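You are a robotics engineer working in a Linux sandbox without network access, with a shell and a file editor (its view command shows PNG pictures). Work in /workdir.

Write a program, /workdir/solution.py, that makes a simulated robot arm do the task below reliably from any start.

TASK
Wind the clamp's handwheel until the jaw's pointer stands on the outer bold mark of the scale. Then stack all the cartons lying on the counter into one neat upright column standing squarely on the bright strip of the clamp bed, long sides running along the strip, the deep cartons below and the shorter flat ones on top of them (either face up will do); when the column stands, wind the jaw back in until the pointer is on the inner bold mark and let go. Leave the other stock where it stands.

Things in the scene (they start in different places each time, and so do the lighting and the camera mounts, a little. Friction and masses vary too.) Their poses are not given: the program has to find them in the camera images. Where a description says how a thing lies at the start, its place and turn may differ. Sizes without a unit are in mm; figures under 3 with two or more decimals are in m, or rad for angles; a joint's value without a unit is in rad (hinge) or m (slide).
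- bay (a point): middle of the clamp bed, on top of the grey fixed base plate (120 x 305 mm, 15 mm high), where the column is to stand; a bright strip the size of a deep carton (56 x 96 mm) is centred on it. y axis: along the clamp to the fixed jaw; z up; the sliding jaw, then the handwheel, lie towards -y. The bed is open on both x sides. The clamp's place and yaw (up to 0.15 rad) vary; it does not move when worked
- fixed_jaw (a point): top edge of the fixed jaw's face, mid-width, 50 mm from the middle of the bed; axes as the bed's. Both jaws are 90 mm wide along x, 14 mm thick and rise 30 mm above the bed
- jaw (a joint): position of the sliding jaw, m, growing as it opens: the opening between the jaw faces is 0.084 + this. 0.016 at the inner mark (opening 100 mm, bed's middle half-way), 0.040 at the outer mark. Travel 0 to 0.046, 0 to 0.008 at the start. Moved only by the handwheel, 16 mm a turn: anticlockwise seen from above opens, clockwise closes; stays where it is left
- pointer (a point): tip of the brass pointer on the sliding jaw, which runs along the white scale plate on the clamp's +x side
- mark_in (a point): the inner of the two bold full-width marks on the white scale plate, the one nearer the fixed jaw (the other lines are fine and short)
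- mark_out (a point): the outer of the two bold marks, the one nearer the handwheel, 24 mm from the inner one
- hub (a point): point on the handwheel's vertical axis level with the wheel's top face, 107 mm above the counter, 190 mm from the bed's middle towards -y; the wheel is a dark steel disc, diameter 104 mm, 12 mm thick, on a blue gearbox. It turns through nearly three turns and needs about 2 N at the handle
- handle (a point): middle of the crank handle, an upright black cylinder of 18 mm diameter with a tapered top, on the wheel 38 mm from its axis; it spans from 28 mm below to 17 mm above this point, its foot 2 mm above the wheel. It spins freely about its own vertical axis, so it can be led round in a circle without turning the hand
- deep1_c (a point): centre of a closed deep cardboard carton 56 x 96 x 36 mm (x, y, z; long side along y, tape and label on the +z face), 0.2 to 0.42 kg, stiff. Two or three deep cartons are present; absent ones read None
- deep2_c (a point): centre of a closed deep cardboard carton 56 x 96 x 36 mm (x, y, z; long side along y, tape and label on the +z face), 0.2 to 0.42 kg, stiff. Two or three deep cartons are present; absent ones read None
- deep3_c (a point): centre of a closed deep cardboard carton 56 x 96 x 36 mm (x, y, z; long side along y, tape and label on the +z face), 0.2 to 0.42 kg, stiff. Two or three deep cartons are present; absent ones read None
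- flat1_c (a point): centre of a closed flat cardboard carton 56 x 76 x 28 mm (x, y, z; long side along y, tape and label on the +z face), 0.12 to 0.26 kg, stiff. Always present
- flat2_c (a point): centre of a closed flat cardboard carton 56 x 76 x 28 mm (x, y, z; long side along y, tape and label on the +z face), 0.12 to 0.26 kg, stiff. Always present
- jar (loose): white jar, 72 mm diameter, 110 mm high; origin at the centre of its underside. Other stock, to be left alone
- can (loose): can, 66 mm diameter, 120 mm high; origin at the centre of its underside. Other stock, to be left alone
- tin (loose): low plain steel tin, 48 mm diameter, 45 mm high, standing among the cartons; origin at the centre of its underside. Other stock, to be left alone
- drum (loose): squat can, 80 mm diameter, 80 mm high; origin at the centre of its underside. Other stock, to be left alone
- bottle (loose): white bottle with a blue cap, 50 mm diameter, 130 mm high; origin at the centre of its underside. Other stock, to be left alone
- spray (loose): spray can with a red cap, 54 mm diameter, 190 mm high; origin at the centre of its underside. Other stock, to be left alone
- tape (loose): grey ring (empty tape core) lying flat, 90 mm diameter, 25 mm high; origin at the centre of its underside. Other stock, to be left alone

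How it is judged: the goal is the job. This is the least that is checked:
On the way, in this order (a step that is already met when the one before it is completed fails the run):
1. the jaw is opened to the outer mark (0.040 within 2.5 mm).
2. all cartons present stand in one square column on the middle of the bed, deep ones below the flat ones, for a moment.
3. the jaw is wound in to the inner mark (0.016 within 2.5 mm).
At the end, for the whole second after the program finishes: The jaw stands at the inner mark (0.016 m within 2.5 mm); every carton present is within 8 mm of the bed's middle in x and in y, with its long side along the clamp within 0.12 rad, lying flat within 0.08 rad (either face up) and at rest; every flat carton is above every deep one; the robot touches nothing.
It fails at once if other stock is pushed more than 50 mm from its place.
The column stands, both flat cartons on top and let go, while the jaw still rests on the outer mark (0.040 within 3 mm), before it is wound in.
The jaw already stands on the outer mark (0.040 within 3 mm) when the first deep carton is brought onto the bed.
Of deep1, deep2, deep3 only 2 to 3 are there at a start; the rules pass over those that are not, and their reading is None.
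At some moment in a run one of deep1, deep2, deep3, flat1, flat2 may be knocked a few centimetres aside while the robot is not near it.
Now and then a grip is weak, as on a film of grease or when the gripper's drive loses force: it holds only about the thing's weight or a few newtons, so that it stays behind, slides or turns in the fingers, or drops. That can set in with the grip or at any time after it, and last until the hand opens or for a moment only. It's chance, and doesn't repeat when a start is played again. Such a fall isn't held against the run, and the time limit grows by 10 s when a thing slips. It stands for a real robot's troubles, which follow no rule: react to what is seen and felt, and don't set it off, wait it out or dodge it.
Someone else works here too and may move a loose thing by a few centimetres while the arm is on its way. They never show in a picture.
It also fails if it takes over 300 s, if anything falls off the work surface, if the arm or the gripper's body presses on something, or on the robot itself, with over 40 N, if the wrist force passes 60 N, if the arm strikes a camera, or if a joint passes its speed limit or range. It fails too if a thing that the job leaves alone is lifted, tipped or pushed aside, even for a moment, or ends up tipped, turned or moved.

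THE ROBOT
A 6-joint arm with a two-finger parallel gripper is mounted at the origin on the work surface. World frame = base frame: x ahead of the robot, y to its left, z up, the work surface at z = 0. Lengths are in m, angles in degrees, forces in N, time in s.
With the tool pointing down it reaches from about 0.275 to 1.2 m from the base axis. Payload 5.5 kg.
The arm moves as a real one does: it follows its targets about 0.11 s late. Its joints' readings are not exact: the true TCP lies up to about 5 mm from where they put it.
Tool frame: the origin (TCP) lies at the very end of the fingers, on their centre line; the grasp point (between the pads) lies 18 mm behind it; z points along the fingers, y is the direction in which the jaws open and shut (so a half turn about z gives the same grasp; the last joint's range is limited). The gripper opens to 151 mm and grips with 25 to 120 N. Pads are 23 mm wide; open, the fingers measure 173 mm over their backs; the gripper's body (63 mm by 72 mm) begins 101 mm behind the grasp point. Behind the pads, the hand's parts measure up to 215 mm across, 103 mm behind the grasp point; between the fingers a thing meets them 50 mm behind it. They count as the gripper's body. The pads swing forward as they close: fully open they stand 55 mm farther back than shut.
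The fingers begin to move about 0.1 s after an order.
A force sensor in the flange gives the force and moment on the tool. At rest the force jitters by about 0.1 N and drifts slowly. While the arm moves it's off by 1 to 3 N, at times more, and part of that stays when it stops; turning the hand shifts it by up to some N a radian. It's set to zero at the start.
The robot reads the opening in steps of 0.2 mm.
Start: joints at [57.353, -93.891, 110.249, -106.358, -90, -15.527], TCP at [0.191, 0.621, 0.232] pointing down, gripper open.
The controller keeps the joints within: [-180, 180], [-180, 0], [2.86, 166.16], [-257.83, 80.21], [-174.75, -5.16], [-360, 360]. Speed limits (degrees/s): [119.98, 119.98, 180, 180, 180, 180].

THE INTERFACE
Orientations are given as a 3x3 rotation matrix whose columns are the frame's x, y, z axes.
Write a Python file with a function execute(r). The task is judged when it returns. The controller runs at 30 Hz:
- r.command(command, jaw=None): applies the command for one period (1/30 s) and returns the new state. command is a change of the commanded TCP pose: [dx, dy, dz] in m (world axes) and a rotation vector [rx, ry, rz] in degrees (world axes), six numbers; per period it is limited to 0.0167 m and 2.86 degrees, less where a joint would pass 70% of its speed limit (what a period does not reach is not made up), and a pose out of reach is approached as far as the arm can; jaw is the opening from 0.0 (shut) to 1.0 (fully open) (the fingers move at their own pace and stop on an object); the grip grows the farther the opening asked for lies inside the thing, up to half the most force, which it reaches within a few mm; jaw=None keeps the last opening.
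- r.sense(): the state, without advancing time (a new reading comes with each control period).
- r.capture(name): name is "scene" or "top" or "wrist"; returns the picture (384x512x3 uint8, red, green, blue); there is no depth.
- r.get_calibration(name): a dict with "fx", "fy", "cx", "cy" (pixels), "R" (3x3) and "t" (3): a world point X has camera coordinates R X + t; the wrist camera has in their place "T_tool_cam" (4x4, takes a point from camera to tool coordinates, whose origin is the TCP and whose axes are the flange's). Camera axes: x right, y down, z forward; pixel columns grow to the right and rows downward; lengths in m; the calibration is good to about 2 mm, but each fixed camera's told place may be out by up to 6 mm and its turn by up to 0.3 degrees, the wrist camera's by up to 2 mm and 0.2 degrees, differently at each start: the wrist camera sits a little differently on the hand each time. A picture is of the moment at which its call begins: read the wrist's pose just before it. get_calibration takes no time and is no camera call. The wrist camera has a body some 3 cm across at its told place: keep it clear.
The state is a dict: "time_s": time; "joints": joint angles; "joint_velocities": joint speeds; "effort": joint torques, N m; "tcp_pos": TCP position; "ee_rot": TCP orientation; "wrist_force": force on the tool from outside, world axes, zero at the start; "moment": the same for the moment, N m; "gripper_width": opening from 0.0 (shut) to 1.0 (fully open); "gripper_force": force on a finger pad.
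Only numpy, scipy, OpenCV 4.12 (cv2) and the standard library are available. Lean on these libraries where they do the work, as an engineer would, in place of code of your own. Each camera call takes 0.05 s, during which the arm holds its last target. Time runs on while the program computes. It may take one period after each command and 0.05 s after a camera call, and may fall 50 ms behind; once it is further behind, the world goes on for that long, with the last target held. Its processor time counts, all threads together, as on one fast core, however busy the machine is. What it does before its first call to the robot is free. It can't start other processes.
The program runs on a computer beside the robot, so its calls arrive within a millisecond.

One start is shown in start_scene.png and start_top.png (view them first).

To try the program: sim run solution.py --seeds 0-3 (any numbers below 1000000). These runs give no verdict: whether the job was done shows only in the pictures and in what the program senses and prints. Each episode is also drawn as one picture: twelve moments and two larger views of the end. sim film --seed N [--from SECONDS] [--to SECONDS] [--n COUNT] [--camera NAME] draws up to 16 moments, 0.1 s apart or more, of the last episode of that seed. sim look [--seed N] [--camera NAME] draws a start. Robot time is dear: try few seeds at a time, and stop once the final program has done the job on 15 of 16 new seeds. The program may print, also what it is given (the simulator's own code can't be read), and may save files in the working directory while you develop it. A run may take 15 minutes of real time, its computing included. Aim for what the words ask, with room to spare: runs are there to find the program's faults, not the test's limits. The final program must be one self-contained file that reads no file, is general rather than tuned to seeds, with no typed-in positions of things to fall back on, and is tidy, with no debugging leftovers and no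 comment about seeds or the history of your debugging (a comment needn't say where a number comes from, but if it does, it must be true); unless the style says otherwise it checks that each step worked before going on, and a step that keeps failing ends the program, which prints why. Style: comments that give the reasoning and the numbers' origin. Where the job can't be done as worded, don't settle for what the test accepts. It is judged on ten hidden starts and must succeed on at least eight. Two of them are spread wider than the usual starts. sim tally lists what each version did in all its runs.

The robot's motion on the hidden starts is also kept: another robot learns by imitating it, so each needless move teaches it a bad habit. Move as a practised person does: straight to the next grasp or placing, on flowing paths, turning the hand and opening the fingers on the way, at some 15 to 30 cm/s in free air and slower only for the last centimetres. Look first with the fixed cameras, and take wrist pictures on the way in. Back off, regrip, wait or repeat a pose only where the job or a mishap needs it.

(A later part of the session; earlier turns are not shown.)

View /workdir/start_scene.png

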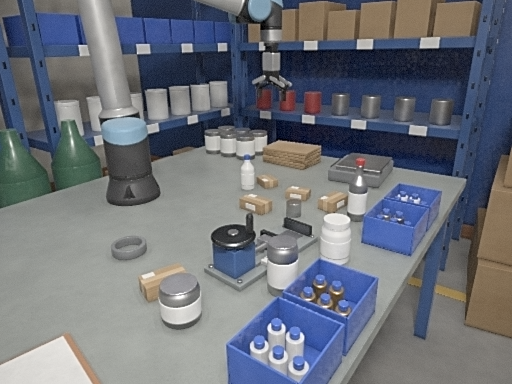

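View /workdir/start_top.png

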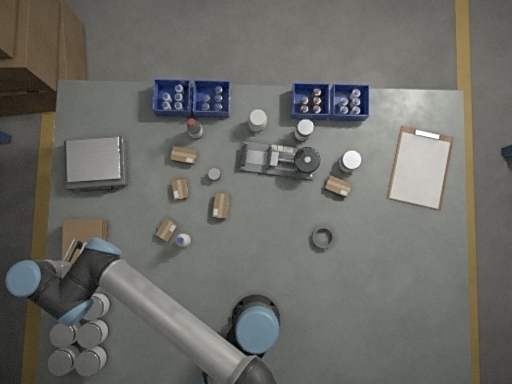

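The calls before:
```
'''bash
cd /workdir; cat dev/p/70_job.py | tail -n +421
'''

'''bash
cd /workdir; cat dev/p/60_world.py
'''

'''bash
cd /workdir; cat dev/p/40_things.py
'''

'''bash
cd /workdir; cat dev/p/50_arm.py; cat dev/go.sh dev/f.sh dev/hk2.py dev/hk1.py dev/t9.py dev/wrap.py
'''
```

```text

    def set_off(self, slot, column, doubt):
        """Plan the way to a slot, where it may touch down `doubt` early. Returns the hand's goal."""
        arm, goal = self.arm, self.hand_pose(slot)
        if column is not None and abs(self.axes[2, 2]) < np.cos(0.35):
            raise Mishap("the carton has turned too far in the fingers", slot.centre)
        # The lowest has only 2 mm to the fixed jaw, so it passes that jaw's top further off.
        aside = np.r_[-0.006 * slot.axes[:, 1] * (column == []), 0, 0, 0]
        # It is carried 15 mm higher than it needs, in case it sags in a weak grip.
        hang = arm.tcp[2] - self.carton.corners()[:, 2].min() + 0.015
        arm.follow(arm.arch(goal + aside + lift(0.05), self.world.obstacles(self.carton), hang)
                   + [(goal + aside + lift(doubt + 0.012), APPROACH),
                      (goal + aside * (doubt > 0.01) + lift(doubt), LOWERING),
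                      (goal + lift(0.003), TOUCH), (goal - lift(0.012), TOUCH)])
        return goal

    def set_down(self, slot, column=None):
        """Carry it to a slot, on `column` or else on the counter; feel it touch down; let go."""
        arm, carton = self.arm, self.carton
        start = arm.tcp
        goal = self.set_off(slot, column, 0.003 if self.sure else 0.008)
        to_look, to_check = True, bool(column)
        steady_force, unsettled, new_plans = None, 0, 0
        weights = deque([arm.force[2]], 12)  # the sensor wanders, so compare with a moment ago
        while arm.busy or unsettled:
            arm.tick()
            if arm.empty():
                arm.halt()
                raise Mishap("the carton slipped out of the fingers", carton.centre, carton)
            carton.take_pose(self.carried(arm.tcp, arm.axes))
            away, above = np.linalg.norm((arm.tcp - goal[:3])[:2]), arm.tcp[2] - goal[2]
            landing = away < 0.02 and arm.path_left() < 0.06
            push = arm.force[2] - np.median(weights)
            weights.append(arm.force[2])
            if steady_force is None:
                if np.linalg.norm(arm.tcp - start) > 0.002:  # lifted off
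                    steady_force = arm.pad_force
            elif landing and push > (TOUCHDOWN if above < 0.012 else BUMP):
                break
            elif abs(arm.pad_force - steady_force) > 1.5:
                # That force is steady to a fraction of a newton unless the carton moves in the pads.
                steady_force = arm.pad_force
                if landing and (above < 0.02 or new_plans > 2):  # nearly down: feel the rest
                    arm.halt()
                    arm.follow([(goal + lift(min(above, 0.003)), TOUCH), (goal - lift(0.012), TOUCH)])
                elif new_plans <= 2:
                    unsettled = 5
                    if away < 0.05 and arm.busy:
                        arm.halt()
            elif unsettled:
                unsettled -= 1
                if not unsettled:
                    new_plans += 1
                    goal = self.set_off(slot, column, 0.008 if self.look(0.004) else 0.014)
            elif to_look and away < 0.10:
                to_look = False
                if self.look(0.009 if self.sure else 0.004):
                    goal = self.set_off(slot, column, 0.008)
            elif to_check and away < 0.04:
                to_check = False
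                view = self.job.glance("scene")
                carton.take_pose(self.carried(view.tcp, view.tool))
                self.job.check_column([view], carton)
        arm.halt()
        print("       touch", round(1000 * (arm.tcp[2] - goal[2]), 1))  # DEV
        if arm.tcp[2] - goal[2] > 0.022 and column is not None:
            raise Mishap("the carton met something on its way down", slot.centre)
        carton.take_pose(slot)
        room = hand_clearance(arm.lead, self.size + 2 * GAPS[0], self.world.obstacles(carton))
        arm.release(self.size + 2 * GAPS[0 if room > 0.006 else -1])

    def look(self, least):
        """Measure how it sits between the pads; True if it has turned, or slid by `least`.

        Seen from above, its height is good to only 5 mm or so.
        """
        view, carton = self.job.glance("wrist"), self.carton
        before = self.carried(view.tcp, view.tool)
        carton.take_pose(before)
        sight = self.world.sight(view, carton)
        x, y, z = view.tool.T
        overlap, seen = carton.agreement(*sight)
        if overlap < 0.85 and seen > 0.3:  # far out: search coarsely by its colour first
            guesses = [Carton(carton.kind, before.centre + along * x + down * z,
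                              Rotation.from_rotvec(pitch * y).as_matrix() @ before.axes)
                       for along, down, pitch in product((-0.008, 0, 0.008), (0, 0.008, 0.016),
                                                         np.linspace(-1.2, 1.2, 9))]
            best = max(guesses, key=lambda guess: guess.agreement(*sight)[0])
            if best.agreement(*sight)[0] > overlap + 0.08:
                carton.take_pose(best)
        none = np.zeros(3)
        freedom = np.array([np.r_[0.008 * x, none], np.r_[0.016 * z, none], np.r_[none, 0.25 * y]])
        for scale in (1, 0.4):
            carton.take_pose(carton.moved(self.world.measure(carton, [view], scale * freedom)))
        if self.sure:  # it cannot have risen, so it lies that much further along the line of sight
            ray = carton.centre - view.origin
            carton.centre = carton.centre + ray * max((before.centre - carton.centre) @ z, 0) / (ray @ z)
        slid = np.linalg.norm(carton.centre - before.centre)
        turned = Rotation.from_matrix(carton.axes @ before.axes.T).magnitude()
        print("       held", np.round(1000 * (carton.centre - before.centre) @ view.tool, 1), round(turned, 2), round(overlap, 2), round(seen, 2))  # DEV
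        if slid < least and turned < 0.15:
            return False
        self.job.say(f"the carton slid {1000 * slid:.0f} mm and turned {turned:.2f} rad in the grip")
        self.centre, self.axes = (carton.centre - view.tcp) @ view.tool, view.tool.T @ carton.axes
        carton.take_pose(self.carried(self.arm.tcp, self.arm.axes))
        return True


def execute(r):
    try:
        Job(r).run()
    except Failure as failure:
        print(f"Stopped: {failure}")
```

```text


# ------------------------------------------------------------------ what lies where

class World:
    """What is known of the scene, kept up to date from the pictures."""

    def __init__(self, robot):
        self.robot = robot
        self.calibration = {name: robot.get_calibration(name) for name in ("top", "scene", "wrist")}
        self.shift = {name: np.zeros(2) for name in self.calibration}
        self.backdrop, self.cartons = {}, []
        self.sighted = set()  # the things that the wrist camera has placed
        top, scene = self.look("top"), self.look("scene")
        self.clamp = find_clamp(top)
        self.cartons = find_cartons(top)
        self.align(scene)
        self.stock = find_stock(top, scene, [self.clamp.surface()]
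                                + [carton.corners() for carton in self.cartons])
        self.bins = find_bins(top)
        self.handle_evidence = self.clamp.handle_scores(scene)
        for view in (top, scene):  # whatever else is brown must not be taken for a carton
            brown = view.cardboard * (1 - self.drawn(view, self.cartons, 0.012))
            brown = cv2.morphologyEx(brown, cv2.MORPH_OPEN, np.ones((3, 3)))
            self.backdrop[view.name] = cv2.dilate(brown, np.ones((7, 7)))

    def look(self, name):
        state = self.robot.sense()
        view = View(name, self.robot.capture(name), self.calibration[name], state, self.shift[name])
        if name in self.backdrop:
            view.clear[self.backdrop[name] > 0] = 0
        if self.cartons:  # an outline lies where the colour is half of the cartons' own
            tints = view.brown[(self.drawn(view, self.cartons) * view.clear > 0) & (view.brown > 0.04)]
            if tints.size > 100:
                view.least_brown = np.clip(np.percentile(tints, 65) / 2, 0.04, 0.08)
        return view

    def align(self, scene):
        """Shift the side picture onto what the top camera saw: their errors differ."""
        drawn = self.drawn(scene, self.cartons).astype(np.float32)
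        overlap = cv2.matchTemplate(scene.cardboard.astype(np.float32), drawn[12:-12, 12:-12],
                                    cv2.TM_CCORR)
        shift = np.array(cv2.minMaxLoc(cv2.GaussianBlur(overlap, (0, 0), 1.5))[3]) - 12.0
        told = scene.middle
        for reach in (4, 2, 2):
            scene.middle = told + shift
            _, _, normals, offsets, weights = self.clamp.edge_term(scene, reach)
            weights = np.sqrt(weights / (1 + (2 * offsets / reach) ** 2))
            shift += np.linalg.lstsq(normals * weights[:, None], offsets * weights, rcond=None)[0]
        scene.middle, self.shift["scene"] = told + shift, shift

    def align_on(self, carton, scene):
        """Shift the side picture onto a carton just measured, so that a later move stands out."""
        seen = carton.moved(self.measure(carton, [scene], ON_COLUMN))
        error = scene.project(seen.centre) - scene.project(carton.centre)
        self.shift["scene"] += np.clip(error, -1.5, 1.5)

    def anchored(self, view):
        """A wrist picture with its camera's place corrected by the clamp seen in it."""
        masked = copy(view)
        masked.clear = view.clear * (1 - cv2.dilate(view.cardboard, np.ones((9, 9))))
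        clamp, found = self.clamp.fitted([masked], level=True, reaches=(0.006, 0.003))
        # The scale lies amid the edges used, so an error in yaw hardly moves it.
        error = clamp.to_world((0, -0.1, 0)) - self.clamp.to_world((0, -0.1, 0))
        print("       anchor", np.round(error * 1000, 1), round(found, 2))  # DEV
        if found > 0.6 and np.linalg.norm(error) < 0.006:
            view.origin = view.origin - error
        return view

    def refine_clamp(self, views):
        """Take the clamp's pose from wrist pictures, and bring all else into that frame."""
        clamp, found = self.clamp.fitted(views)
        if found > 0.65:
            change = clamp.bay - self.clamp.bay
            for name in ("top", "scene"):
                view = View(name, None, self.calibration[name], self.robot.sense())
                self.shift[name] += view.project(self.clamp.bay) - view.project(clamp.bay)
            for carton in self.cartons:
                carton.centre = carton.centre + change * (UP if carton in self.sighted else 1)
            for thing in self.stock:
                thing.xy = thing.xy + change[:2] * (thing not in self.sighted)
            self.bins, self.clamp = self.bins + change, clamp
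        return found > 0.65

    @property
    def floor(self):
        """The counter's height as the arm's readings have it."""
        return self.clamp.bay[2] - BED_HEIGHT

    def others(self, carton):
        return [other for other in self.cartons if other is not carton]

    def obstacles(self, but=None):
        things = [self.clamp] + self.stock + self.others(but)
        return np.vstack([thing.surface() for thing in things] + [self.bins])

    def slot(self, kind, below, clamp=None):
        """Where a carton belongs on top of those `below` it."""
        clamp = clamp or self.clamp
        spot = clamp.to_world((0, COLUMN_Y, sum(carton.size[2] for carton in below)))
        return lying_flat(kind, spot, clamp.yaw, spot[2])

    def due(self, column):
        return DEEP if len(column) < sum(c.kind == DEEP for c in self.cartons) else FLAT

    def in_place(self, carton, below):
        """Within 5.5 mm and 0.08 rad of its slot, which leaves room for errors of measuring."""
        slot = self.slot(self.due(below), below)
        error = abs(self.clamp.to_local(carton.centre) - self.clamp.to_local(slot.centre) * UP)
        return (carton.kind == slot.kind and (error < (0.0055, 0.0055, 0.010)).all()
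                and carton.level and abs(wrap(carton.heading - slot.heading, np.pi)) < 0.08)

    def column(self):
        """The cartons that stand as they should, from the bed up."""
        column = []
        for carton in sorted(self.cartons, key=lambda carton: carton.centre[2]):
            if self.in_place(carton, column):
                column.append(carton)
        return column

    def finished(self):
        return len(self.column()) == len(self.cartons)

    def on_bed(self, carton):
        """Whether it lies where the column goes, or the fingers beside the column."""
        x, y, _ = abs(self.clamp.to_local(carton.surface())).T
        return ((x < 0.052) & (y < 0.056)).any()

    @staticmethod
    def drawn(view, cartons, margin=0.0):
        mask = np.zeros(view.image.shape[:2], np.uint8)
        for carton in cartons:
            view.paint(mask, carton.corners(margin))
        return mask

    def unhidden(self, view, spot):
        """1 where neither robot, stock nor clamp stands in front of a spot."""
        mask = view.clear.copy()
        bodies = [thing.surface()[::3] for thing in self.stock]
        bodies += [self.clamp.to_world(np.where(CORNERS < 0, *box)) for box in self.clamp.solids()[1:]]
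        for body in bodies:
            distances = np.linalg.norm(np.array([body.mean(0), spot])[:, :2] - view.origin[:2], axis=1)
            if distances[0] < distances[1] and body[:, 2].max() > spot[2] - 0.02:
                view.paint(mask, body, 0)
        return mask

    def sight(self, view, carton, spot=None):
        """The view, and the pixels of it in which this carton's outline could show."""
        others = self.drawn(view, self.others(carton), 0.001)
        return view, self.unhidden(view, carton.centre if spot is None else spot) * (1 - others)

    def track(self, carton, view, guess=None, least=0.84):
        """Follow a carton that lies as it did (or as guessed), though perhaps pushed aside.

        True if found with at least that overlap, False if not, None if too little
        of its place is in view.
        """
        guess = guess or carton
        sight = self.sight(view, carton)
        in_view = guess.agreement(*sight)[1]
        if in_view < 0.6:
            return None
        patches = cardboard_patches(*sight, guess.centre[2], 0.001) if guess.level else []
        starts = [guess] + [Carton(carton.kind, spot, axes) for spot, yaw in patches
                            if np.linalg.norm(spot - guess.centre) < 0.10
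                            for axes in (rot_z(yaw), guess.axes)]
        best = None
        for start in starts:
            fit = start.fitted([sight], SLIDING)
            overlap, seen = fit.agreement(*sight)
            if overlap > least and seen > 0.55:
                best, least = fit, overlap
                if start is guess and (overlap > 0.93 or view.name != "wrist"):
                    break
        # A fixed camera's word counts only for a move larger than its own error.
        if best and (view.name == "wrist" or np.linalg.norm(best.centre - guess.centre) > 0.012):
            carton.take_pose(best)
            self.sighted.add(carton)
        return True if best else False if in_view > 0.8 else None

    def faults(self, view, cartons):
        """Those of a pile's cartons whose place is bare, or has stray cardboard beside it."""
        stray = view.cardboard * (1 - self.drawn(view, self.cartons, 0.006)) * (view.clear > 0)
        stray = cv2.morphologyEx(stray, cv2.MORPH_OPEN, np.ones((2, 2)))
        faulty, unhidden = [], self.unhidden(view, cartons[0].centre)
        for carton in cartons:
            area = view.pixel_size(carton.centre) ** 2
            inside = self.drawn(view, [carton], -0.004) * unhidden
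            bare = (inside * (1 - view.cardboard)).sum()
            beside = (stray * self.drawn(view, [carton], 0.016)).sum()
            # The two labels take up to about 1200 mm2 of a carton's outline.
            if (bare * area > 0.0014 and bare > 0.45 * inside.sum()) or beside * area > 0.00025:
                faulty.append(carton)
        return faulty

    def edge_fitness(self, carton, view, unhidden):
        """A carton's visible edges: points, normals, and how edge-like the picture is across them.

        In front of other cartons it has no colour outline, so brightness edges of
        either sign count too. But of a buried carton only the column's outline is
        used: seams, tape and labels crowd its other edges.
        """
        points, pixels, normals = carton.edges(view, inner=True)
        outermost = sample(self.drawn(view, self.others(carton) + [carton]), pixels - 2.5 * normals) == 0
        seen = sample(unhidden, pixels) > 0.99
        rays = points + np.arange(0.006, 0.12, 0.008)[:, None, None] * unit(view.origin - points)
        for other in self.others(carton):
            if np.linalg.norm(other.centre - carton.centre) < 0.15:
                seen &= other.depth(rays).max(0) < 0.001
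                seen &= other.depth(points) < -0.003  # a seam belongs to neither
                if other.rests_on(carton):
                    seen &= outermost
        line = pixels[:, None] + ACROSS_EDGE[:, None] * normals[:, None]
        inner, outer = (sample(view.brown, line + k * normals[:, None]) for k in (1.5, -1.5))
        fitness = (np.maximum(edge_support(view, line, normals[:, None]), 0)
                   + outermost[:, None] * np.clip((inner - outer) / 0.1, 0, 1.5))
        return points[seen], normals[seen], gaussian_filter1d(fitness[seen], 1.2)

    def measure(self, carton, views, freedom):
        """The move (shift and rotation vector) that lays a carton best on the pictures' edges.

        It is good to a millimetre or two. All mixes of the moves in `freedom` are tried.
        """
        counts = (17, 17, 11)[:len(freedom)]
        shares = np.stack(np.meshgrid(*(np.linspace(-1, 1, n) for n in counts)), -1)
        moves = shares.reshape(-1, len(freedom)) @ freedom
        # Where the pictures say nothing, it stays where it was.
        score = -300 * np.linalg.norm(moves * np.repeat((1, 0.08), 3), axis=1)
        for view in views:
            points, normals, fitness = self.edge_fitness(carton, view, self.unhidden(view, carton.centre))
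            if len(points):
                offsets = moves @ edge_slopes(view, points, normals, carton.centre).T
                places = np.broadcast_arrays(2 * (offsets - ACROSS_EDGE[0]), np.arange(len(points)))
                score += sample(fitness, np.stack(places, -1, dtype=np.float32)).sum(1)
        return np.average(moves, 0, np.exp((score - score.max()) / 1.5))

    def sideways(self, carton, view):
        """How far a stacked carton lies to the side of its known place, as a view sees it."""
        across = unit(np.cross(UP, view.origin - carton.centre))
        return self.measure(carton, [view], np.r_[0.012 * across, 0, 0, 0][None])[:3] @ across

    def explain(self, views, spot, lost=None):
        """After a mishap near `spot`, move cartons until they account for all the views.

        Each round tries many poses for the cartons in doubt and keeps the one
        change that most reduces the area in which model and pictures disagree.
        """
        for _ in self.cartons:
            doubtful = [lost] if lost else [
                carton for carton in self.cartons if np.linalg.norm(carton.centre - spot) < 0.3
                and sum(len(self.faults(view, [carton])) for view in views) > 0]
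            if not doubtful:
                return
            strays = self.stray_points(views, spot, self.others(lost))
            # Those that fit worst first; one that has left its place altogether settles the round.
            doubtful.sort(key=lambda carton: self.merit_function(carton, views, carton.centre)(carton))
            best = 0.0002, None, None
            for carton in doubtful:
                trial = *self.best_pose(carton, views, strays, carton is lost), carton
                best = max(best, trial, key=lambda trial: trial[0])
                if best[0] > 0.002:
                    break
            if best[1]:
                best[2].take_pose(best[1])
            elif not lost:
                return
            lost = None

    def stray_points(self, views, spot, cartons):
        """Middles of the lumps of space that look like cardboard but are none of the cartons."""
        x, y = spot[:2]
        cells = np.stack([level_grid((x - 0.24, x + 0.24), (y - 0.24, y + 0.24), z, 0.008)
                          for z in np.arange(self.floor + 0.006, 0.22, 0.008)])
        possible, votes = True, 0
        for view in views:
            pixels = view.project(cells)
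            card = cv2.morphologyEx(view.cardboard, cv2.MORPH_CLOSE, np.ones((5, 5))) * view.clear
            possible &= sample(np.maximum(card, 1 - self.unhidden(view, spot)), pixels) > 0.5
            votes += sample(card * (2 - self.drawn(view, cartons, 0.004)), pixels) > 1.5
        votes = votes * possible
        labels, count = label(votes >= np.clip(votes.max(), 1, 2))
        weight = np.bincount(labels.ravel(), (votes ** 3).ravel())[1:]
        return [cells[labels == k + 1].mean(0) for k in np.argsort(-weight)[:min(count, 2)]]

    def merit_function(self, carton, views, spot):
        """Rates poses near a spot: m2 of cardboard that only it covers, less m2 visibly bare."""
        worth = [(1 - self.drawn(view, self.others(carton))) * float(view.pixel_size(spot) ** 2)
                 * np.where(view.cardboard, view.clear, -self.unhidden(view, spot)) for view in views]

        def merit(pose):
            total = 0.0
            for view, values in zip(views, worth):
                mask = self.drawn(view, [pose])
                x, y, w, h = cv2.boundingRect(mask)
                total += (values[y:y + h, x:x + w] * mask[y:y + h, x:x + w]).sum()
            return total / len(views)

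        return merit

    def measure_pile(self, wrist_views, scene):
        """Refine the level cartons on the bed: by its edges if one is bare, else by outline."""
        pile = [carton for carton in self.cartons if carton.level and self.on_bed(carton)]
        buried = [carton for carton in pile if any(c.rests_on(carton) for c in self.cartons)]
        for carton in pile * 2:
            if carton not in buried:
                carton.take_pose(carton.moved(self.measure(carton, wrist_views, ON_COLUMN)))
        shifts = np.array([(x, y, 0, 0, 0, 0) for x, y in product((0, -1, 1), repeat=2)]
                          + [(0, 0, 0, 0, 0, -20), (0, 0, 0, 0, 0, 20)])
        for carton in buried:
            merit, move = self.merit_function(carton, wrist_views + [scene], carton.centre), np.zeros(6)

            def value(move):  # a true shift gains some 25 mm2 per mm; noise gains far less
                return merit(carton.moved(move)) - 0.007 * np.linalg.norm(move * np.repeat((1, 0.07), 3))

            for step in (0.008, 0.004, 0.004, 0.002, 0.002, 0.001):
                move = max(move + step * shifts, key=value)
            carton.take_pose(carton.moved(move))

    def best_pose(self, carton, views, strays, lost):
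        """The pose that suits the views best, and the area by which it beats the old one."""
        below = self.obstacles(carton)
        before = self.merit_function(carton, views, carton.centre)(carton)
        if lost and not carton.can_rest(self.floor, below):
            before = -1.0  # it cannot have stayed in mid-air
        trials = []
        for spot in strays:
            sights = [self.sight(view, carton, spot) for view in views]
            merit = self.merit_function(carton, views, spot)

            def best_of(poses, count):
                return sorted(poses, key=merit)[-count:]

            # The likely cases: pushed along at its height, or flat on the counter.
            way = (spot - carton.centre) * (1, 1, 0)
            starts = [carton.moved(np.r_[k * way, 0, 0, 0]) for k in (0, 0.3, 0.6, 1)]
            starts += best_of([lying_flat(carton.kind, spot, yaw, self.floor) for yaw in YAWS], 2)
            fits = [start.fitted(sights, SLIDING, WIDE_SEARCH) for start in starts]
            fits = [fit for fit in fits if fit.can_rest(self.floor, below)]
            trials += [(merit(fit), fit) for fit in fits]
            scores = np.array([fit.agreement(*sight) for fit in best_of(fits, 1) for sight in sights])
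            if len(scores) and scores[:, 0] @ scores[:, 1] > 0.91 * max(scores[:, 1].sum(), 1):
                break
            # Else on edge, on top of something or leaning. A freer fit always does a little
            # better, so it has to win by a margin.
            starts = [Carton(carton.kind, spot, Rotation.from_euler("yxz", angles).as_matrix())
                      for angles in product(np.radians([0, -30, 30, -60, 60, 90]),
                                            np.radians([0, -25, 25, 90]), YAWS)]
            fits = [start.fitted(sights, LEANING, WIDE_SEARCH) for start in best_of(starts, 24)]
            fits = [fit.fitted(sights, LEANING).settled(self.floor) for fit in best_of(fits, 8)]
            trials += [(0.98 * merit(fit) - 0.0001, fit) for fit in fits
                       if fit.can_rest(self.floor, below)]
        value, pose = max(trials, key=lambda trial: trial[0], default=(before, None))
        return value - before, pose

    def free_spots(self, carton):
        """Places on the counter to put a carton down, the roomy and near ones first."""
        points = self.obstacles(carton)[::3, :2]
        # Stay among the things seen, where the counter is known to be bare and in reach.
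        low, high = np.percentile([thing.xy for thing in self.stock], (0, 100), axis=0)
        spots = level_grid(*zip(low, high), self.floor, 0.02).reshape(-1, 3)
        spots = spots[np.linalg.norm(spots[:, :2], axis=1) > 0.42]
        room = np.minimum(cdist(spots[:, :2], points).min(1), 0.12)
        return spots[np.argsort(0.05 * np.linalg.norm(spots - carton.centre, axis=1) - room)[:25]]


class Grasp:
    """A way to hold a carton, fixed in the carton's own frame."""

    def __init__(self, carton, across, slide, pitch, gap):
        self.carton, self.across, self.pitch = carton, across, pitch
        self.slide, self.gap, self.size = slide, gap, carton.size[across]
        self.opening = self.size + 2 * gap
        # Best is the middle of the long sides, from straight above, with room to spare.
        self.cost = 4 * across + 100 * abs(slide) + 12 * abs(np.sin(pitch)) + 300 * (GAPS[0] - gap)

    def pose(self, near_yaw):
        axes = self.carton.axes
        jaws = axes[:, self.across]
        down = -axes[:, 2] * (1 if axes[2, 2] > -0.3 else -1)
        along = np.cross(jaws, down)
        fingers = np.cos(self.pitch) * down + np.sin(self.pitch) * along
        # The pads' corners stop 7 mm short of the face it is to stand on: the arm may be 5 mm out.
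        sin, cos = abs(np.sin(self.pitch)), abs(np.cos(self.pitch))
        depth = (self.carton.size[2] / 2 - 0.007 - PAD_HALF_WIDTH * sin) / cos if cos > 0.5 else 0.005
        tcp = self.carton.centre + self.slide * along + (depth + tip_setback(self.size)) * fingers
        pose = tool_pose(tcp, np.c_[np.cross(jaws, fingers), jaws, fingers], near_yaw)
        pose[5] = near_yaw + wrap(pose[5] - near_yaw, np.pi)
        return pose


def choose_grasp(world, carton, barred=None):
    """The cheapest grasp that keeps the hand clear of everything else; None if there is none."""
    points = world.obstacles(carton)
    distances = np.linalg.norm((points - carton.centre)[:, :2], axis=1)
    # One that stands on edge is taken aslant, and the hand tilts the other way to lay it flat.
    slants = np.radians([-25, 25, -45, 45, -135, 135, -70, 70, -110, 110, -90, 90])
    best = None
    for pitches in ([0.0], slants):
        grasps = [Grasp(carton, *how) for how in product(
            (0, 1), (0, -0.01, 0.01, -0.02, 0.02), pitches, GAPS)]
        for grasp in sorted(grasps, key=lambda grasp: grasp.cost):
            if best and grasp.cost > best.cost:
                break
            pose = grasp.pose(0.0)
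            if (grasp.across == barred or np.linalg.norm(pose[3:5]) > MOST_TILT
                    or not in_reach(pose)
                    or abs(grasp.slide) > carton.size[1 - grasp.across] / 2 - 0.017
                    or lowest_finger(pose, grasp.opening) < world.floor + 0.003):
                continue
            near = distances < 0.15 + 0.4 * np.linalg.norm(pose[3:5])
            room = hand_clearance(pose, grasp.opening, points[near])
            grasp.cost += 800 * max(0.012 - room, 0)
            if room > 0.003 and (not best or grasp.cost < best.cost):
                best = grasp
        if best:
            return best
    return None
```

```text


# ------------------------------------------------------------------ other stock

@cache
def cylinder_surface(radius, height):
    rings = [circle(z * UP, radius, 28)[0] for z in np.arange(height, -0.005, -0.010)]
    return np.vstack(rings + [circle(height * UP, radius / 2, 10)[0]])


class Stock:
    """A thing to keep clear of, taken as an upright cylinder."""

    def __init__(self, name, xy):
        self.name, self.xy = name, xy
        self.radius, self.height = STOCK_SIZE[name]

    def surface(self):
        return cylinder_surface(self.radius, self.height) + np.append(self.xy, 0.0)

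    def side_score(self, view):
        """How well its top and its two sides fit a picture taken from the side."""
        foot = np.append(self.xy, 0.0)
        sideways = self.radius * unit(np.cross(UP, view.origin - foot))
        parts = [circle(foot + self.height * UP, LID_RADIUS[self.name], 24)]
        parts += [segment(edge + 0.2 * self.height * UP, edge + 0.8 * self.height * UP, 8)
                  for edge in (foot + sideways, foot - sideways)]
        points, tangents = (np.vstack(x) for x in zip(*parts))
        slack = level_grid((-0.008, 0.009), (-0.008, 0.009), 0.0, 0.002).reshape(-1, 1, 3)
        return edge_support(view, *view.normals(points + slack, tangents)).mean(1).max()

    def track(self, view):
        """Follow it in a wrist picture, in case it has been moved; True if it was seen."""
        lid = view.project(circle((*self.xy, self.height), self.radius, 16)[0])
        if sample(view.clear, lid).mean() < 0.85:
            return False
        x, y = self.xy
        reach = self.radius + 0.055
        grid = level_grid((x - reach, x + reach), (y - reach, y + reach), self.height, 0.0015)
        score = stock_scores(view, self.name, grid)
        score[np.linalg.norm(grid[..., :2] - self.xy, axis=-1) > 0.05] = 0
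        if score.max() > 0.55:
            self.xy = grid.reshape(-1, 3)[score.argmax(), :2]
        return score.max() > 0.55


def stock_scores(view, name, grid):
    """How well the top of a piece of stock fits at each point of a level grid (up to 1)."""
    if name in LID_RADIUS:
        return ring_scores(view, grid, LID_RADIUS[name])
    # The other two show a small spot of their cap's colour, with none of it around.
    step = grid[1, 0, 0] - grid[0, 0, 0]
    pixels = view.project(grid)
    red, green, blue = (sample(c, pixels) for c in cv2.split(view.image.astype(np.float32)))
    tint = (blue - red if name == "bottle" else red + np.minimum(blue, green) - 2 * green)
    half = int(0.030 / step)
    distance = np.hypot(*np.mgrid[-half:half + 1, -half:half + 1]) * step
    spot, around = distance < 0.012, (distance > 0.022) & (distance < 0.030)
    return sample(view.clear, pixels) * cv2.filter2D(
        np.clip(tint / (red + blue + 30) / 0.14 - 0.2, 0, 1), -1,
        spot / spot.sum() - 2 * around / around.sum())


def bin_mask(top):
    """The big blue bins at the back of the counter."""
    block = np.ones((15, 15))
    blue = cv2.morphologyEx((top.brown < -0.12).astype(np.uint8), cv2.MORPH_CLOSE, block)
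    return cv2.morphologyEx(blue, cv2.MORPH_OPEN, block)


def find_bins(top):
    """Points on the bins' rims: at rim height, with both rim and foot inside the blue."""
    rims = level_grid(*WORK_AREA, BIN_HEIGHT, 0.01)
    mask = bin_mask(top)
    return rims[(sample(mask, top.project(rims)) & sample(mask, top.project(rims * (1, 1, 0)))) > 0]


def find_stock(top, scene, known):
    """Place each piece of stock; `known` lists the point sets of things already found."""
    # The bins are full of round things that are not in the way.
    free = 1 - cv2.erode(bin_mask(top), np.ones((7, 7))).astype(np.float32)
    for points in known:
        top.paint(free, points, 0)
    stock, guesses = [], []
    for name in sorted(STOCK_SIZE, key=lambda name: name in LID_RADIUS):
        grid = level_grid(*WORK_AREA, STOCK_SIZE[name][1], 0.003)
        score = stock_scores(top, name, grid)
        if name not in LID_RADIUS:  # a coloured cap leaves no doubt
            if name == "bottle":
                score *= sample(free, top.project(grid))
            stock.append(Stock(name, grid.reshape(-1, 3)[score.argmax(), :2]))
            top.paint(free, stock[-1].surface(), 0)
            continue
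        score *= sample(free, top.project(grid))
        for cell in peaks(score, 7, 10):
            thing = Stock(name, grid[cell][:2])
            guesses.append((score[cell] + thing.side_score(scene), thing))
    # The grey lids are much alike, so share the places out among them for the best total.
    names, sites, table = list(LID_RADIUS), [], {}
    worth = np.zeros((len(names), len(guesses)))
    for score, thing in sorted(guesses, key=lambda guess: -guess[0]):
        sites.append(thing.xy)
        site = np.argmax(np.linalg.norm(np.array(sites) - thing.xy, axis=1) < 0.05)
        cell = names.index(thing.name), site
        if cell not in table:
            table[cell], worth[cell] = thing, score
    return stock + [table[cell] for cell in zip(*linear_sum_assignment(-worth)) if cell in table]


# ------------------------------------------------------------------ cartons

@cache
def box_surface(low, high, step=0.008):
    """Points on the faces of an axis-aligned box."""
    axes = [np.linspace(a, b, int((b - a) / step) + 2) for a, b in zip(low, high)]
    points = np.stack(np.meshgrid(*axes), -1).reshape(-1, 3)
    return points[((points == low) | (points == high)).any(1)]


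@cache
def box_edges(kind):
    """Points 4 mm apart on a carton's edges, their tangents, and the two faces that meet there."""
    size, rows = CARTON_SIZE[kind], []
    for k, a, b in product(range(3), (-1, 1), (-1, 1)):
        along, one, other = np.roll(np.eye(3), -k, axis=0)
        rows += [((share * along + a * one + b * other) * size / 2, along, a * one, b * other)
                 for share in np.linspace(-0.88, 0.88, int(size[k] / 0.004))]
    return np.swapaxes(rows, 0, 1)


class Carton:
    def __init__(self, kind, centre, axes):
        self.kind, self.centre, self.axes = kind, np.asarray(centre, float), axes

    @property
    def size(self):
        return CARTON_SIZE[self.kind]

    @property
    def level(self):
        return abs(self.axes[2, 2]) > 0.995

    @property
    def heading(self):
        return np.arctan2(-self.axes[0, 1], self.axes[1, 1])

    def take_pose(self, other):
        self.centre, self.axes = other.centre, other.axes

    def moved(self, step):
        """A copy, shifted and turned about its centre."""
        return Carton(self.kind, self.centre + step[:3],
                      Rotation.from_rotvec(step[3:]).as_matrix() @ self.axes)

    def settled(self, floor):
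        """A copy without the small tilt, or gap to the counter, that a free fit leaves."""
        up = abs(self.axes[2]).argmax()
        tilt = np.cross(self.axes[:, up] * np.sign(self.axes[2, up]), UP)
        if np.linalg.norm(tilt) > 0.1:
            return self
        gap = self.centre[2] - self.size[up] / 2 - floor
        return self.moved(np.r_[0, 0, -gap * (abs(gap) < 0.005), tilt])

    def depth(self, points):
        """How far inside it each point lies; negative outside."""
        return (self.size / 2 - abs((points - self.centre) @ self.axes)).min(-1)

    def rests_on(self, other):
        return (self.centre[2] > other.centre[2] + 0.008
                and other.depth(self.surface() - 0.012 * UP).max() > 0.003)

    def can_rest(self, floor, points):
        """Whether it neither cuts into the counter or the points, nor floats above them."""
        bottom = self.corners()[:, 2].min() - floor
        return (bottom > -0.005 and self.depth(points).max() < 0.008
                and (bottom < 0.005 or self.depth(points + 0.008 * UP).max() > 0))

    def corners(self, margin=0.0):
        return self.centre + (CORNERS * (self.size / 2 + margin)) @ self.axes.T

    def surface(self):
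        return self.centre + box_surface(*map(tuple, (-self.size / 2, self.size / 2))) @ self.axes.T

    def edges(self, view, inner=False):
        """Points on its outline in a view, their pixels and inward normals.

        With `inner`, the edges between its visible faces are included.
        """
        points, tangents, *faces = box_edges(self.kind) @ self.axes.T
        points = points + self.centre
        one, other = (((view.origin - points) * face).sum(1) > 0 for face in faces)
        keep = one | other if inner else one ^ other
        points = points[keep]
        pixels, normals = view.normals(points, tangents[keep])
        inward = np.sign(((view.project(self.centre) - pixels) * normals).sum(1, keepdims=True))
        return points, pixels, normals * inward

    def fitted(self, sights, stiffness, reaches=(0.014, 0.006, 0.003)):
        """A copy moved so that its outline lies where grey turns to brown.

        sights: (view, mask of the pixels in which this carton's outline could show).
        """
        carton = self
        for reach in reaches:
            terms = []
            for view, free in sights:
                points, pixels, normals = carton.edges(view)
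                offsets, rise, _ = find_edges(view, view.brown, pixels, normals,
                                              max(2, round(reach / view.pixel_size(self.centre))))
                usable = sample(free, pixels + offsets[:, None] * normals) > 0.99
                terms.append((view, points, normals, offsets,
                              usable * np.clip(rise / 0.04 - 0.7, 0, 1)))
            carton = carton.moved(pose_step(terms, carton.centre, stiffness))
        return carton

    def agreement(self, view, free):
        """Overlap over union with the cardboard seen there, and the share of it in view."""
        shape = np.zeros(free.shape, np.uint8)
        view.paint(shape, self.corners(-0.3 * view.pixel_size(self.centre)))  # paint spreads
        whole = cv2.contourArea(cv2.convexHull(view.project(self.corners()).astype(np.float32)))
        near = np.zeros_like(shape)
        view.paint(near, self.corners(0.015))
        x, y, w, h = cv2.boundingRect(near)
        shape, near, free, card = (m[y:y + h, x:x + w] > 0
                                   for m in (shape, near, free, view.cardboard))
        shape, card = shape & free, card & free & near
        filled = np.zeros(shape.shape, np.uint8)
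        if (shape & card).any():  # the hull fills in the white labels
            inside = cv2.findNonZero((shape & card).astype(np.uint8))
            cv2.fillConvexPoly(filled, cv2.convexHull(inside), 1)
        return (shape & (filled > 0)).sum() / max((shape | card).sum(), 1), shape.sum() / whole


def cardboard_patches(view, free, z, least_area):
    """Centre and heading of each patch of cardboard, taken to lie at height z."""
    mask = cv2.morphologyEx(view.cardboard * (free > 0), cv2.MORPH_OPEN, np.ones((3, 3)))
    (x0, x1), (y0, y1) = WORK_AREA
    patches = []
    for contour in cv2.findContours(mask, cv2.RETR_EXTERNAL, cv2.CHAIN_APPROX_SIMPLE)[0]:
        rim = view.on_plane(contour[:, 0], z)[:, :2].astype(np.float32)
        box = cv2.minAreaRect(rim)
        (x, y), (a, b), angle = box
        if cv2.contourArea(rim) > least_area and x0 < x < x1 and y0 < y < y1:
            patches.append((np.array([x, y, z]), np.radians(angle + 90 * (a > b))))
    return patches


def find_cartons(top):
    """The cartons as they lie at the start: two flat ones and two or three deep ones."""
    found = []
    for spot, yaw in cardboard_patches(top, top.clear, 0.02, 0.0015):
        fits = [lying_flat(kind, spot, yaw).fitted([(top, top.clear)], SLIDING)
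                for kind in (DEEP, FLAT)]
        (deep, seen), (flat, _) = (fit.agreement(top, top.clear) for fit in fits)
        if max(deep, flat) > 0.72 and seen > 0.7:
            found.append((deep - flat, fits))
    if len(found) not in (4, 5):
        raise Failure(f"{len(found)} cartons are in sight where there should be four or five")
    found.sort(key=lambda entry: entry[0])
    return [fits[rank < 2] for rank, (_, fits) in enumerate(found)]


def lying_flat(kind, xy, yaw, floor=0.0):
    return Carton(kind, (xy[0], xy[1], floor + CARTON_SIZE[kind][2] / 2), rot_z(yaw))
```

```text


# ------------------------------------------------------------------ the arm

def tool_axes(pose):
    """A pose is (x, y, z, tilt about x, tilt about y, yaw); untilted, the hand points down."""
    return (Rotation.from_rotvec((pose[3], pose[4], 0)).as_matrix()
            @ rot_z(pose[5]) @ np.diag([1.0, -1.0, -1.0]))


def tool_pose(tcp, axes, near_yaw):
    """The pose for a TCP and tool axes, its yaw within half a turn of `near_yaw`."""
    tilt = unit(np.cross(-UP, axes[:, 2])) * np.arccos(np.clip(-axes[2, 2], -1, 1))
    x = Rotation.from_rotvec(-tilt).apply(axes[:, 0])
    return np.r_[tcp, tilt[:2], near_yaw + wrap(np.arctan2(x[1], x[0]) - near_yaw)]


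def lift(height):
    return np.array([0, 0, height, 0, 0, 0])


def beyond_noise(force):
    return force - np.clip(force, -2, 2)


def in_reach(pose):
    """A hand that leans back towards the base must not fold the elbow to its limit."""
    wrist = pose[:3] - 0.41 * tool_axes(pose)[:, 2]
    return np.linalg.norm(wrist[:2]) > min(0.40, np.linalg.norm(pose[:2]) - 0.02)


def lowest_finger(pose, opening):
    """The height of the fingers' lowest corner."""
    corners = [(x * thick, y * (end[0] + radius), end[1] + 0.004)
               for (end, _, radius, thick), x, y in product(finger_bars(opening), (-1, 1), (-1, 1))]
    return pose[2] + min(np.array(corners) @ tool_axes(pose)[2])


def hand_clearance(pose, opening, points):
    """The least gap between the points and the hand, all along its way in to a pose."""
    x, y, z = ((points - pose[:3]) @ tool_axes(pose)).T
    # Behind the fingers come the gripper's body, its mount and the wrist.
    body = [((0.0, -behind), None, radius, radius)
            for behind, radius in ((0.15, 0.036), (0.26, 0.05), (0.37, 0.075))]
    gaps = [np.hypot(np.hypot(x - 0.083, y - 0.019), np.maximum(z + 0.224, 0)) - 0.025]  # camera
    for (end_y, end_z), _, radius, thick in finger_bars(opening) + body:
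        # Each bar's lower end is its widest part, and sweeps the space behind it.
        beside = np.hypot(np.maximum(abs(y) - end_y, 0) if end_z < -0.06 else abs(y) - end_y,
                          np.maximum(z - end_z, 0)) - radius
        gaps.append(np.hypot(np.maximum(abs(x) - thick, 0), np.maximum(beside, 0)))
    return np.min(gaps, initial=1.0)


class Arm:
    """Follows a list of waypoints, one control period per tick.

    A point runs along the waypoints at their speeds and the arm is sent its
    moving average, which rounds every corner, start and stop. So the rest of a
    path can be changed at any time without a jolt.
    """

    def __init__(self, robot):
        self.robot, self.state = robot, robot.sense()
        self.sent = tool_pose(self.tcp, self.axes, 0.0)
        self.window = np.hanning(15)[1:-1] / np.hanning(15).sum()  # 0.43 s
        self.recent = deque([self.sent] * len(self.window), len(self.window))
        self.waypoints = deque()
        self.opening = FULL_OPENING
        self.stride = self.ahead = np.zeros(6)

    @property
    def tcp(self):
        return np.array(self.state["tcp_pos"])

    @property
    def axes(self):
        return np.array(self.state["ee_rot"])

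    @property
    def force(self):
        return np.array(self.state["wrist_force"])

    @property
    def pad_force(self):
        return self.state["gripper_force"]

    @property
    def width(self):
        return self.state["gripper_width"] * FULL_OPENING

    @property
    def lead(self):
        """The running point, which is some 0.2 s ahead of the pose sent."""
        return self.recent[-1]

    @property
    def busy(self):
        return bool(self.waypoints) or abs(self.lead - self.sent).max() > 2e-4

    def path_left(self):
        """The way still ahead of the running point, a turn counted by the time it takes."""
        steps = np.diff([self.lead] + [pose for pose, _ in self.waypoints], axis=0)
        return np.maximum(np.linalg.norm(steps[:, :3], axis=1),
                          np.linalg.norm(steps[:, 3:], axis=1) * CRUISE / TURN_RATE).sum()

    def send(self, pose):
        turn = Rotation.from_matrix(tool_axes(pose) @ tool_axes(self.sent).T).as_rotvec(True)
        move = np.r_[pose[:3] - self.sent[:3], turn]
        # The controller drops what exceeds 16.7 mm or 2.86 degrees, so never ask for that.
        share = 1 / max(1.0, np.linalg.norm(move[:3]) / 0.016, np.linalg.norm(turn) / 2.7)
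        self.state = self.robot.command(list(move * share), self.opening / FULL_OPENING)
        self.sent = self.sent + share * (pose - self.sent)

    def tick(self):
        point, time = self.lead, PERIOD
        before = self.window @ np.array(self.recent)
        while self.waypoints and time > 0:
            goal, speed = self.waypoints[0]
            needed = max(np.linalg.norm((goal - point)[:3]) / speed,
                         np.linalg.norm((goal - point)[3:]) / TURN_RATE, 1e-9)
            point = point + (goal - point) * min(time / needed, 1)
            if needed <= time:
                self.waypoints.popleft()
            time -= needed
        self.recent.append(point)
        pose = self.window @ np.array(self.recent)
        self.stride, self.ahead = pose - before, 0.85 * self.ahead
        self.send(pose + self.ahead)

    def bridge(self):
        """A tick with a longer stride. One before and one after a camera call, during
        which the target stands still, carry the arm smoothly through it."""
        load = np.max(abs(np.array(self.state["joint_velocities"])) / JOINT_SPEED_LIMITS)
        self.ahead = self.ahead + self.stride * np.clip(0.58 / max(load, 0.1) - 1, 0, 0.8)
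        self.tick()

    def run(self, until=lambda: False):
        while self.busy and not until():
            self.tick()

    def run_to_within(self, distance):
        """Go on until the hand is that near the path's end."""
        end = (self.waypoints[-1][0] if self.waypoints else self.lead)[:3]
        self.run(lambda: np.linalg.norm(self.tcp - end) < distance and self.path_left() < distance)

    def follow(self, waypoints):
        self.waypoints = deque(waypoints)

    def shift(self, change):
        """Move the rest of the path."""
        self.recent[-1] = self.lead + change
        self.follow([(pose + change, speed) for pose, speed in self.waypoints])

    def hold(self, pose):
        """Drop the path and go to a pose directly."""
        self.waypoints.clear()
        self.stride = self.ahead = np.zeros(6)
        self.recent.extend([pose] * len(self.window))
        self.send(pose)

    def halt(self):
        """Stop where the arm is, not 0.11 s further on where its target has got to."""
        self.hold(tool_pose(self.tcp, self.axes, self.sent[5]))

    def grip(self, size):
        """Close on a thing; True if the fingers stop at its size and press on it."""
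        # The pads swing forward as they bite, and one may touch first: go gently, and give way.
        self.opening, unloaded = size + NEARLY_SHUT, self.force
        for _ in range(40):
            if self.width < self.opening + 0.012:
                self.opening = max(self.opening - 0.0014, size - SQUEEZE)
            push = beyond_noise((self.force - unloaded) @ self.axes) * (0, 1.5, 0.3)
            self.hold(self.lead + np.r_[YIELD * self.axes @ push, 0, 0, 0])
            if self.pad_force > 35 or self.width < size - 0.006:
                break
        self.opening = size - SQUEEZE
        return self.pad_force > 10 and abs(self.width - size) < 0.005

    def empty(self):
        """The fingers have reached the opening asked for, so nothing is between them."""
        return self.width < self.opening + 0.003

    def release(self, opening):
        """Open, and wait only until the pads have left the thing."""
        free = min(self.width + 0.006, opening - 0.001)
        self.opening = opening
        for _ in range(30):
            if self.width > free:
                return
            self.tick()
        raise Failure("the fingers do not open")

    def arch(self, goal, obstacles, hang=0.0):
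        """Waypoints over the obstacles to `goal`, straight as seen from above.

        `hang` is how far the load reaches below the TCP. The heights are those of a
        string drawn taut over whatever the hand passes near, bowed upwards a little.
        """
        start = self.lead
        share = (1 - np.cos(np.linspace(0, np.pi, 25))) / 2
        poses = start + np.outer(share, goal - start)
        length = np.linalg.norm((goal - start)[:2])
        floor = np.zeros(len(share))
        floor[[0, -1]] = start[2], goal[2]
        if length > 0.02 or abs(goal - start)[3:].max() > 0.2:
            # The open hand is 75 mm to a side; 30 mm more allows for stock that gets moved.
            reach = 0.105 + 0.15 * np.linalg.norm(poses[:, 3:5], axis=1, keepdims=True)
            near = cdist(poses[:, :2], obstacles[:, :2]) < reach
            floor = np.maximum(floor, (near * obstacles[:, 2]).max(1) + hang + 0.02)
        outline = np.vstack([np.c_[share, floor], [(0, -1), (1, -1)]])
        taut = np.sort(ConvexHull(outline).vertices)[:-2]
        poses[:, 2] = (np.interp(share, share[taut], floor[taut])
                       + min(0.03, 0.12 * length) * 2 * np.sqrt(share * (1 - share)))
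        return [(pose, CRUISE) for pose in poses] + [(goal, DESCENT)]
cd /workdir; cat solution.py dev/wrap.py $2 > dev/rec.py; sim run dev/rec.py --seeds $1 > dev/last.txt; cat dev/last.txt >> dev/all.txt
awk '/^seed .*:/{s=$2;sub(":","",s)} /^ *log /{system("rm -rf dev/logs/s"s".pkl; cp solution.py dev/logs/"$2".pkl/; mv dev/logs/"$2".pkl dev/logs/s"s".pkl")}' dev/last.txt; grep -v '^ *log \|printed:' dev/last.txt
grep -v 'anchor\|touch -\?0\.\|scene \[\|wrist .*\[\]\|held \[\|drawn' | head -150

# development only: open the fingers unasked, to exercise the recovery
_J=[];_init=Job.__init__;_S=dict(n=0,left=0,cr=0,drops={1:.035,2:.13,3:.05})
def _i(self,r):_init(self,r);_J.append(self)
Job.__init__=_i
def HOOK(q,c,jaw):
    j=_J[-1];f=_sys._getframe();names=[]
    while f:names.append(f.f_code.co_name);f=f.f_back
    if 'crank' in names:
        _S['cr']+=1
        if _S['cr']==75:_S['left']=14;print('TEST handle')
    if 'set_down' in names and 'lay_aside' not in names:
        n=len(j.world.column())
        if np.linalg.norm((j.arm.tcp-j.world.clamp.bay)[:2])<_S['drops'].get(n,0):
            del _S['drops'][n];_S['left']=5;print('TEST drop',n)
    if _S['left']:_S['left']-=1;jaw=jaw+(.6 if 'crank' in names else .14)
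    return c,jaw

# development only: stand cartons on end / on their side, to exercise the recovery
_ng=Job.next_grasp;_pl=Job.place;_todo=[0,None,None,1]
def _next(self):
    g=_ng(self);self._trick=_todo.pop(0) if _todo else None
    if self._trick is not None:
        for c in [c for c in self.world.cartons if not self.world.on_bed(c) and c.level][::-1 if self._trick==0 else 1]:
            for p in(.785,-.785):
                h=Grasp(c,self._trick,0,p,.012)
                if in_reach(h.pose(0)) and hand_clearance(h.pose(0),h.opening,self.world.obstacles(c))>.012:return h
        self._trick=None
    return g
def _place(self,g):
    if self._trick is None:return _pl(self,g)
    L=Load(self,g);c=g.carton;ax=c.axes[:,g.across];z=self.arm.axes[:,2]
    R=min((Rotation.from_rotvec(s*np.pi/2*ax).as_matrix() for s in(1,-1)),key=lambda R:(R@z)[2])
    old=c.axes
    for spot,t in product(self.world.free_spots(c),(0,.7,-.7,1.4,-1.4)):
        slot=Carton(c.kind,spot+c.size[1-g.across]/2*UP,rot_z(t)@R@c.axes);p=L.hand_pose(slot)
        if in_reach(p) and hand_clearance(p,g.opening,self.world.obstacles(c))>.03:break
    L.set_down(slot)
    self.arm.follow([(self.arm.lead+lift(.12),DESCENT),(self.arm.lead*(1,1,1,0,0,1)+lift(.13),DESCENT)]);self.arm.run()
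    c.axes=old;c.centre=spot+(.02,.01,.15)
    raise Mishap('TEST stood up %d'%g.across,c.centre,c)
Job.next_grasp=_next;Job.place=_place
import sys;sys.path.insert(0,'dev')
from replay import *
for sd in (2,5,6,7,8,9,10,11,12,13,14,16,18):
    f=Fake(sd);w=World(f);V=[]
    tags=None
    for e in f.ev:
        if e[0]=='m':tags=e[4]
        if e[0]=='c' and e[2]=='wrist':V.append((tags,View('wrist',e[1],f.cal['wrist'],e[3])))
        if tags and 'pick' in tags:break
    A=[v for t,v in V if t==['take_handle']]
    k=[i for i,(t,v) in enumerate(V) if t!=['take_handle']][0];A=[v for t,v in V[k-3:k]]
    B=[v for t,v in V if 'crank' in t or 'grip' in t];B=[B[0],B[-1]]
    c,h=w.clamp.fitted(A);c,h=c.fitted(A);s='%2d z %.1f %.2f |'%(sd,c.bay[2]*1e3,h)
    for views,lv in((B,True),(B,False),(A+B,False)):
        d,h=c.fitted(views,level=lv,reaches=(.006,.003,.003));s+=' %5.1f %5.1f %5.1f'%tuple((d.bay-c.bay)*1e3)+' %5.1f %.2f |'%((d.yaw-c.yaw)*1e3,h)
    print(s)

# ---- development recorder
import pickle as _pk, hashlib as _h, traceback as _tb, sys as _sys
np.set_printoptions(precision=4,suppress=True,linewidth=160)
class _Rec:
    def __init__(s,r): s.r=r;s.ev=[];s.cal={n:r.get_calibration(n) for n in('top','scene','wrist')};s.hook=None
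    def get_calibration(s,n): return s.cal[n]
    def sense(s): x=s.r.sense();s.ev.append(('s',x));return x
    def capture(s,n): st=s.r.sense();x=s.r.capture(n);s.ev.append(('c',x,n,st));return x
    def command(s,c,jaw=None):
        if s.hook: c,jaw=s.hook(s,c,jaw)
        x=s.r.command(c,jaw);f=_sys._getframe(1);names=[]
        while f: names.append(f.f_code.co_name);f=f.f_back
        s.ev.append(('m',x,c,jaw,[n for n in names if n in('crank','take_handle','pick','carry','recover','descend','grip','release')]));return x
_exec=execute
HOOK=None
def execute(r):
    q=_Rec(r);q.hook=HOOK;name=_h.md5(q.cal['top']['t'].tobytes()).hexdigest()[:4];print('log',name)
    try:_exec(q)
    except Exception:print(_tb.format_exc())
    finally:
        import os;os.makedirs(f'dev/logs/{name}.pkl',exist_ok=True)
        for i in range(0,len(q.ev),500):_pk.dump((q.cal,q.ev[i:i+500]),open(f'dev/logs/{name}.pkl/{i:06d}','wb'))
```

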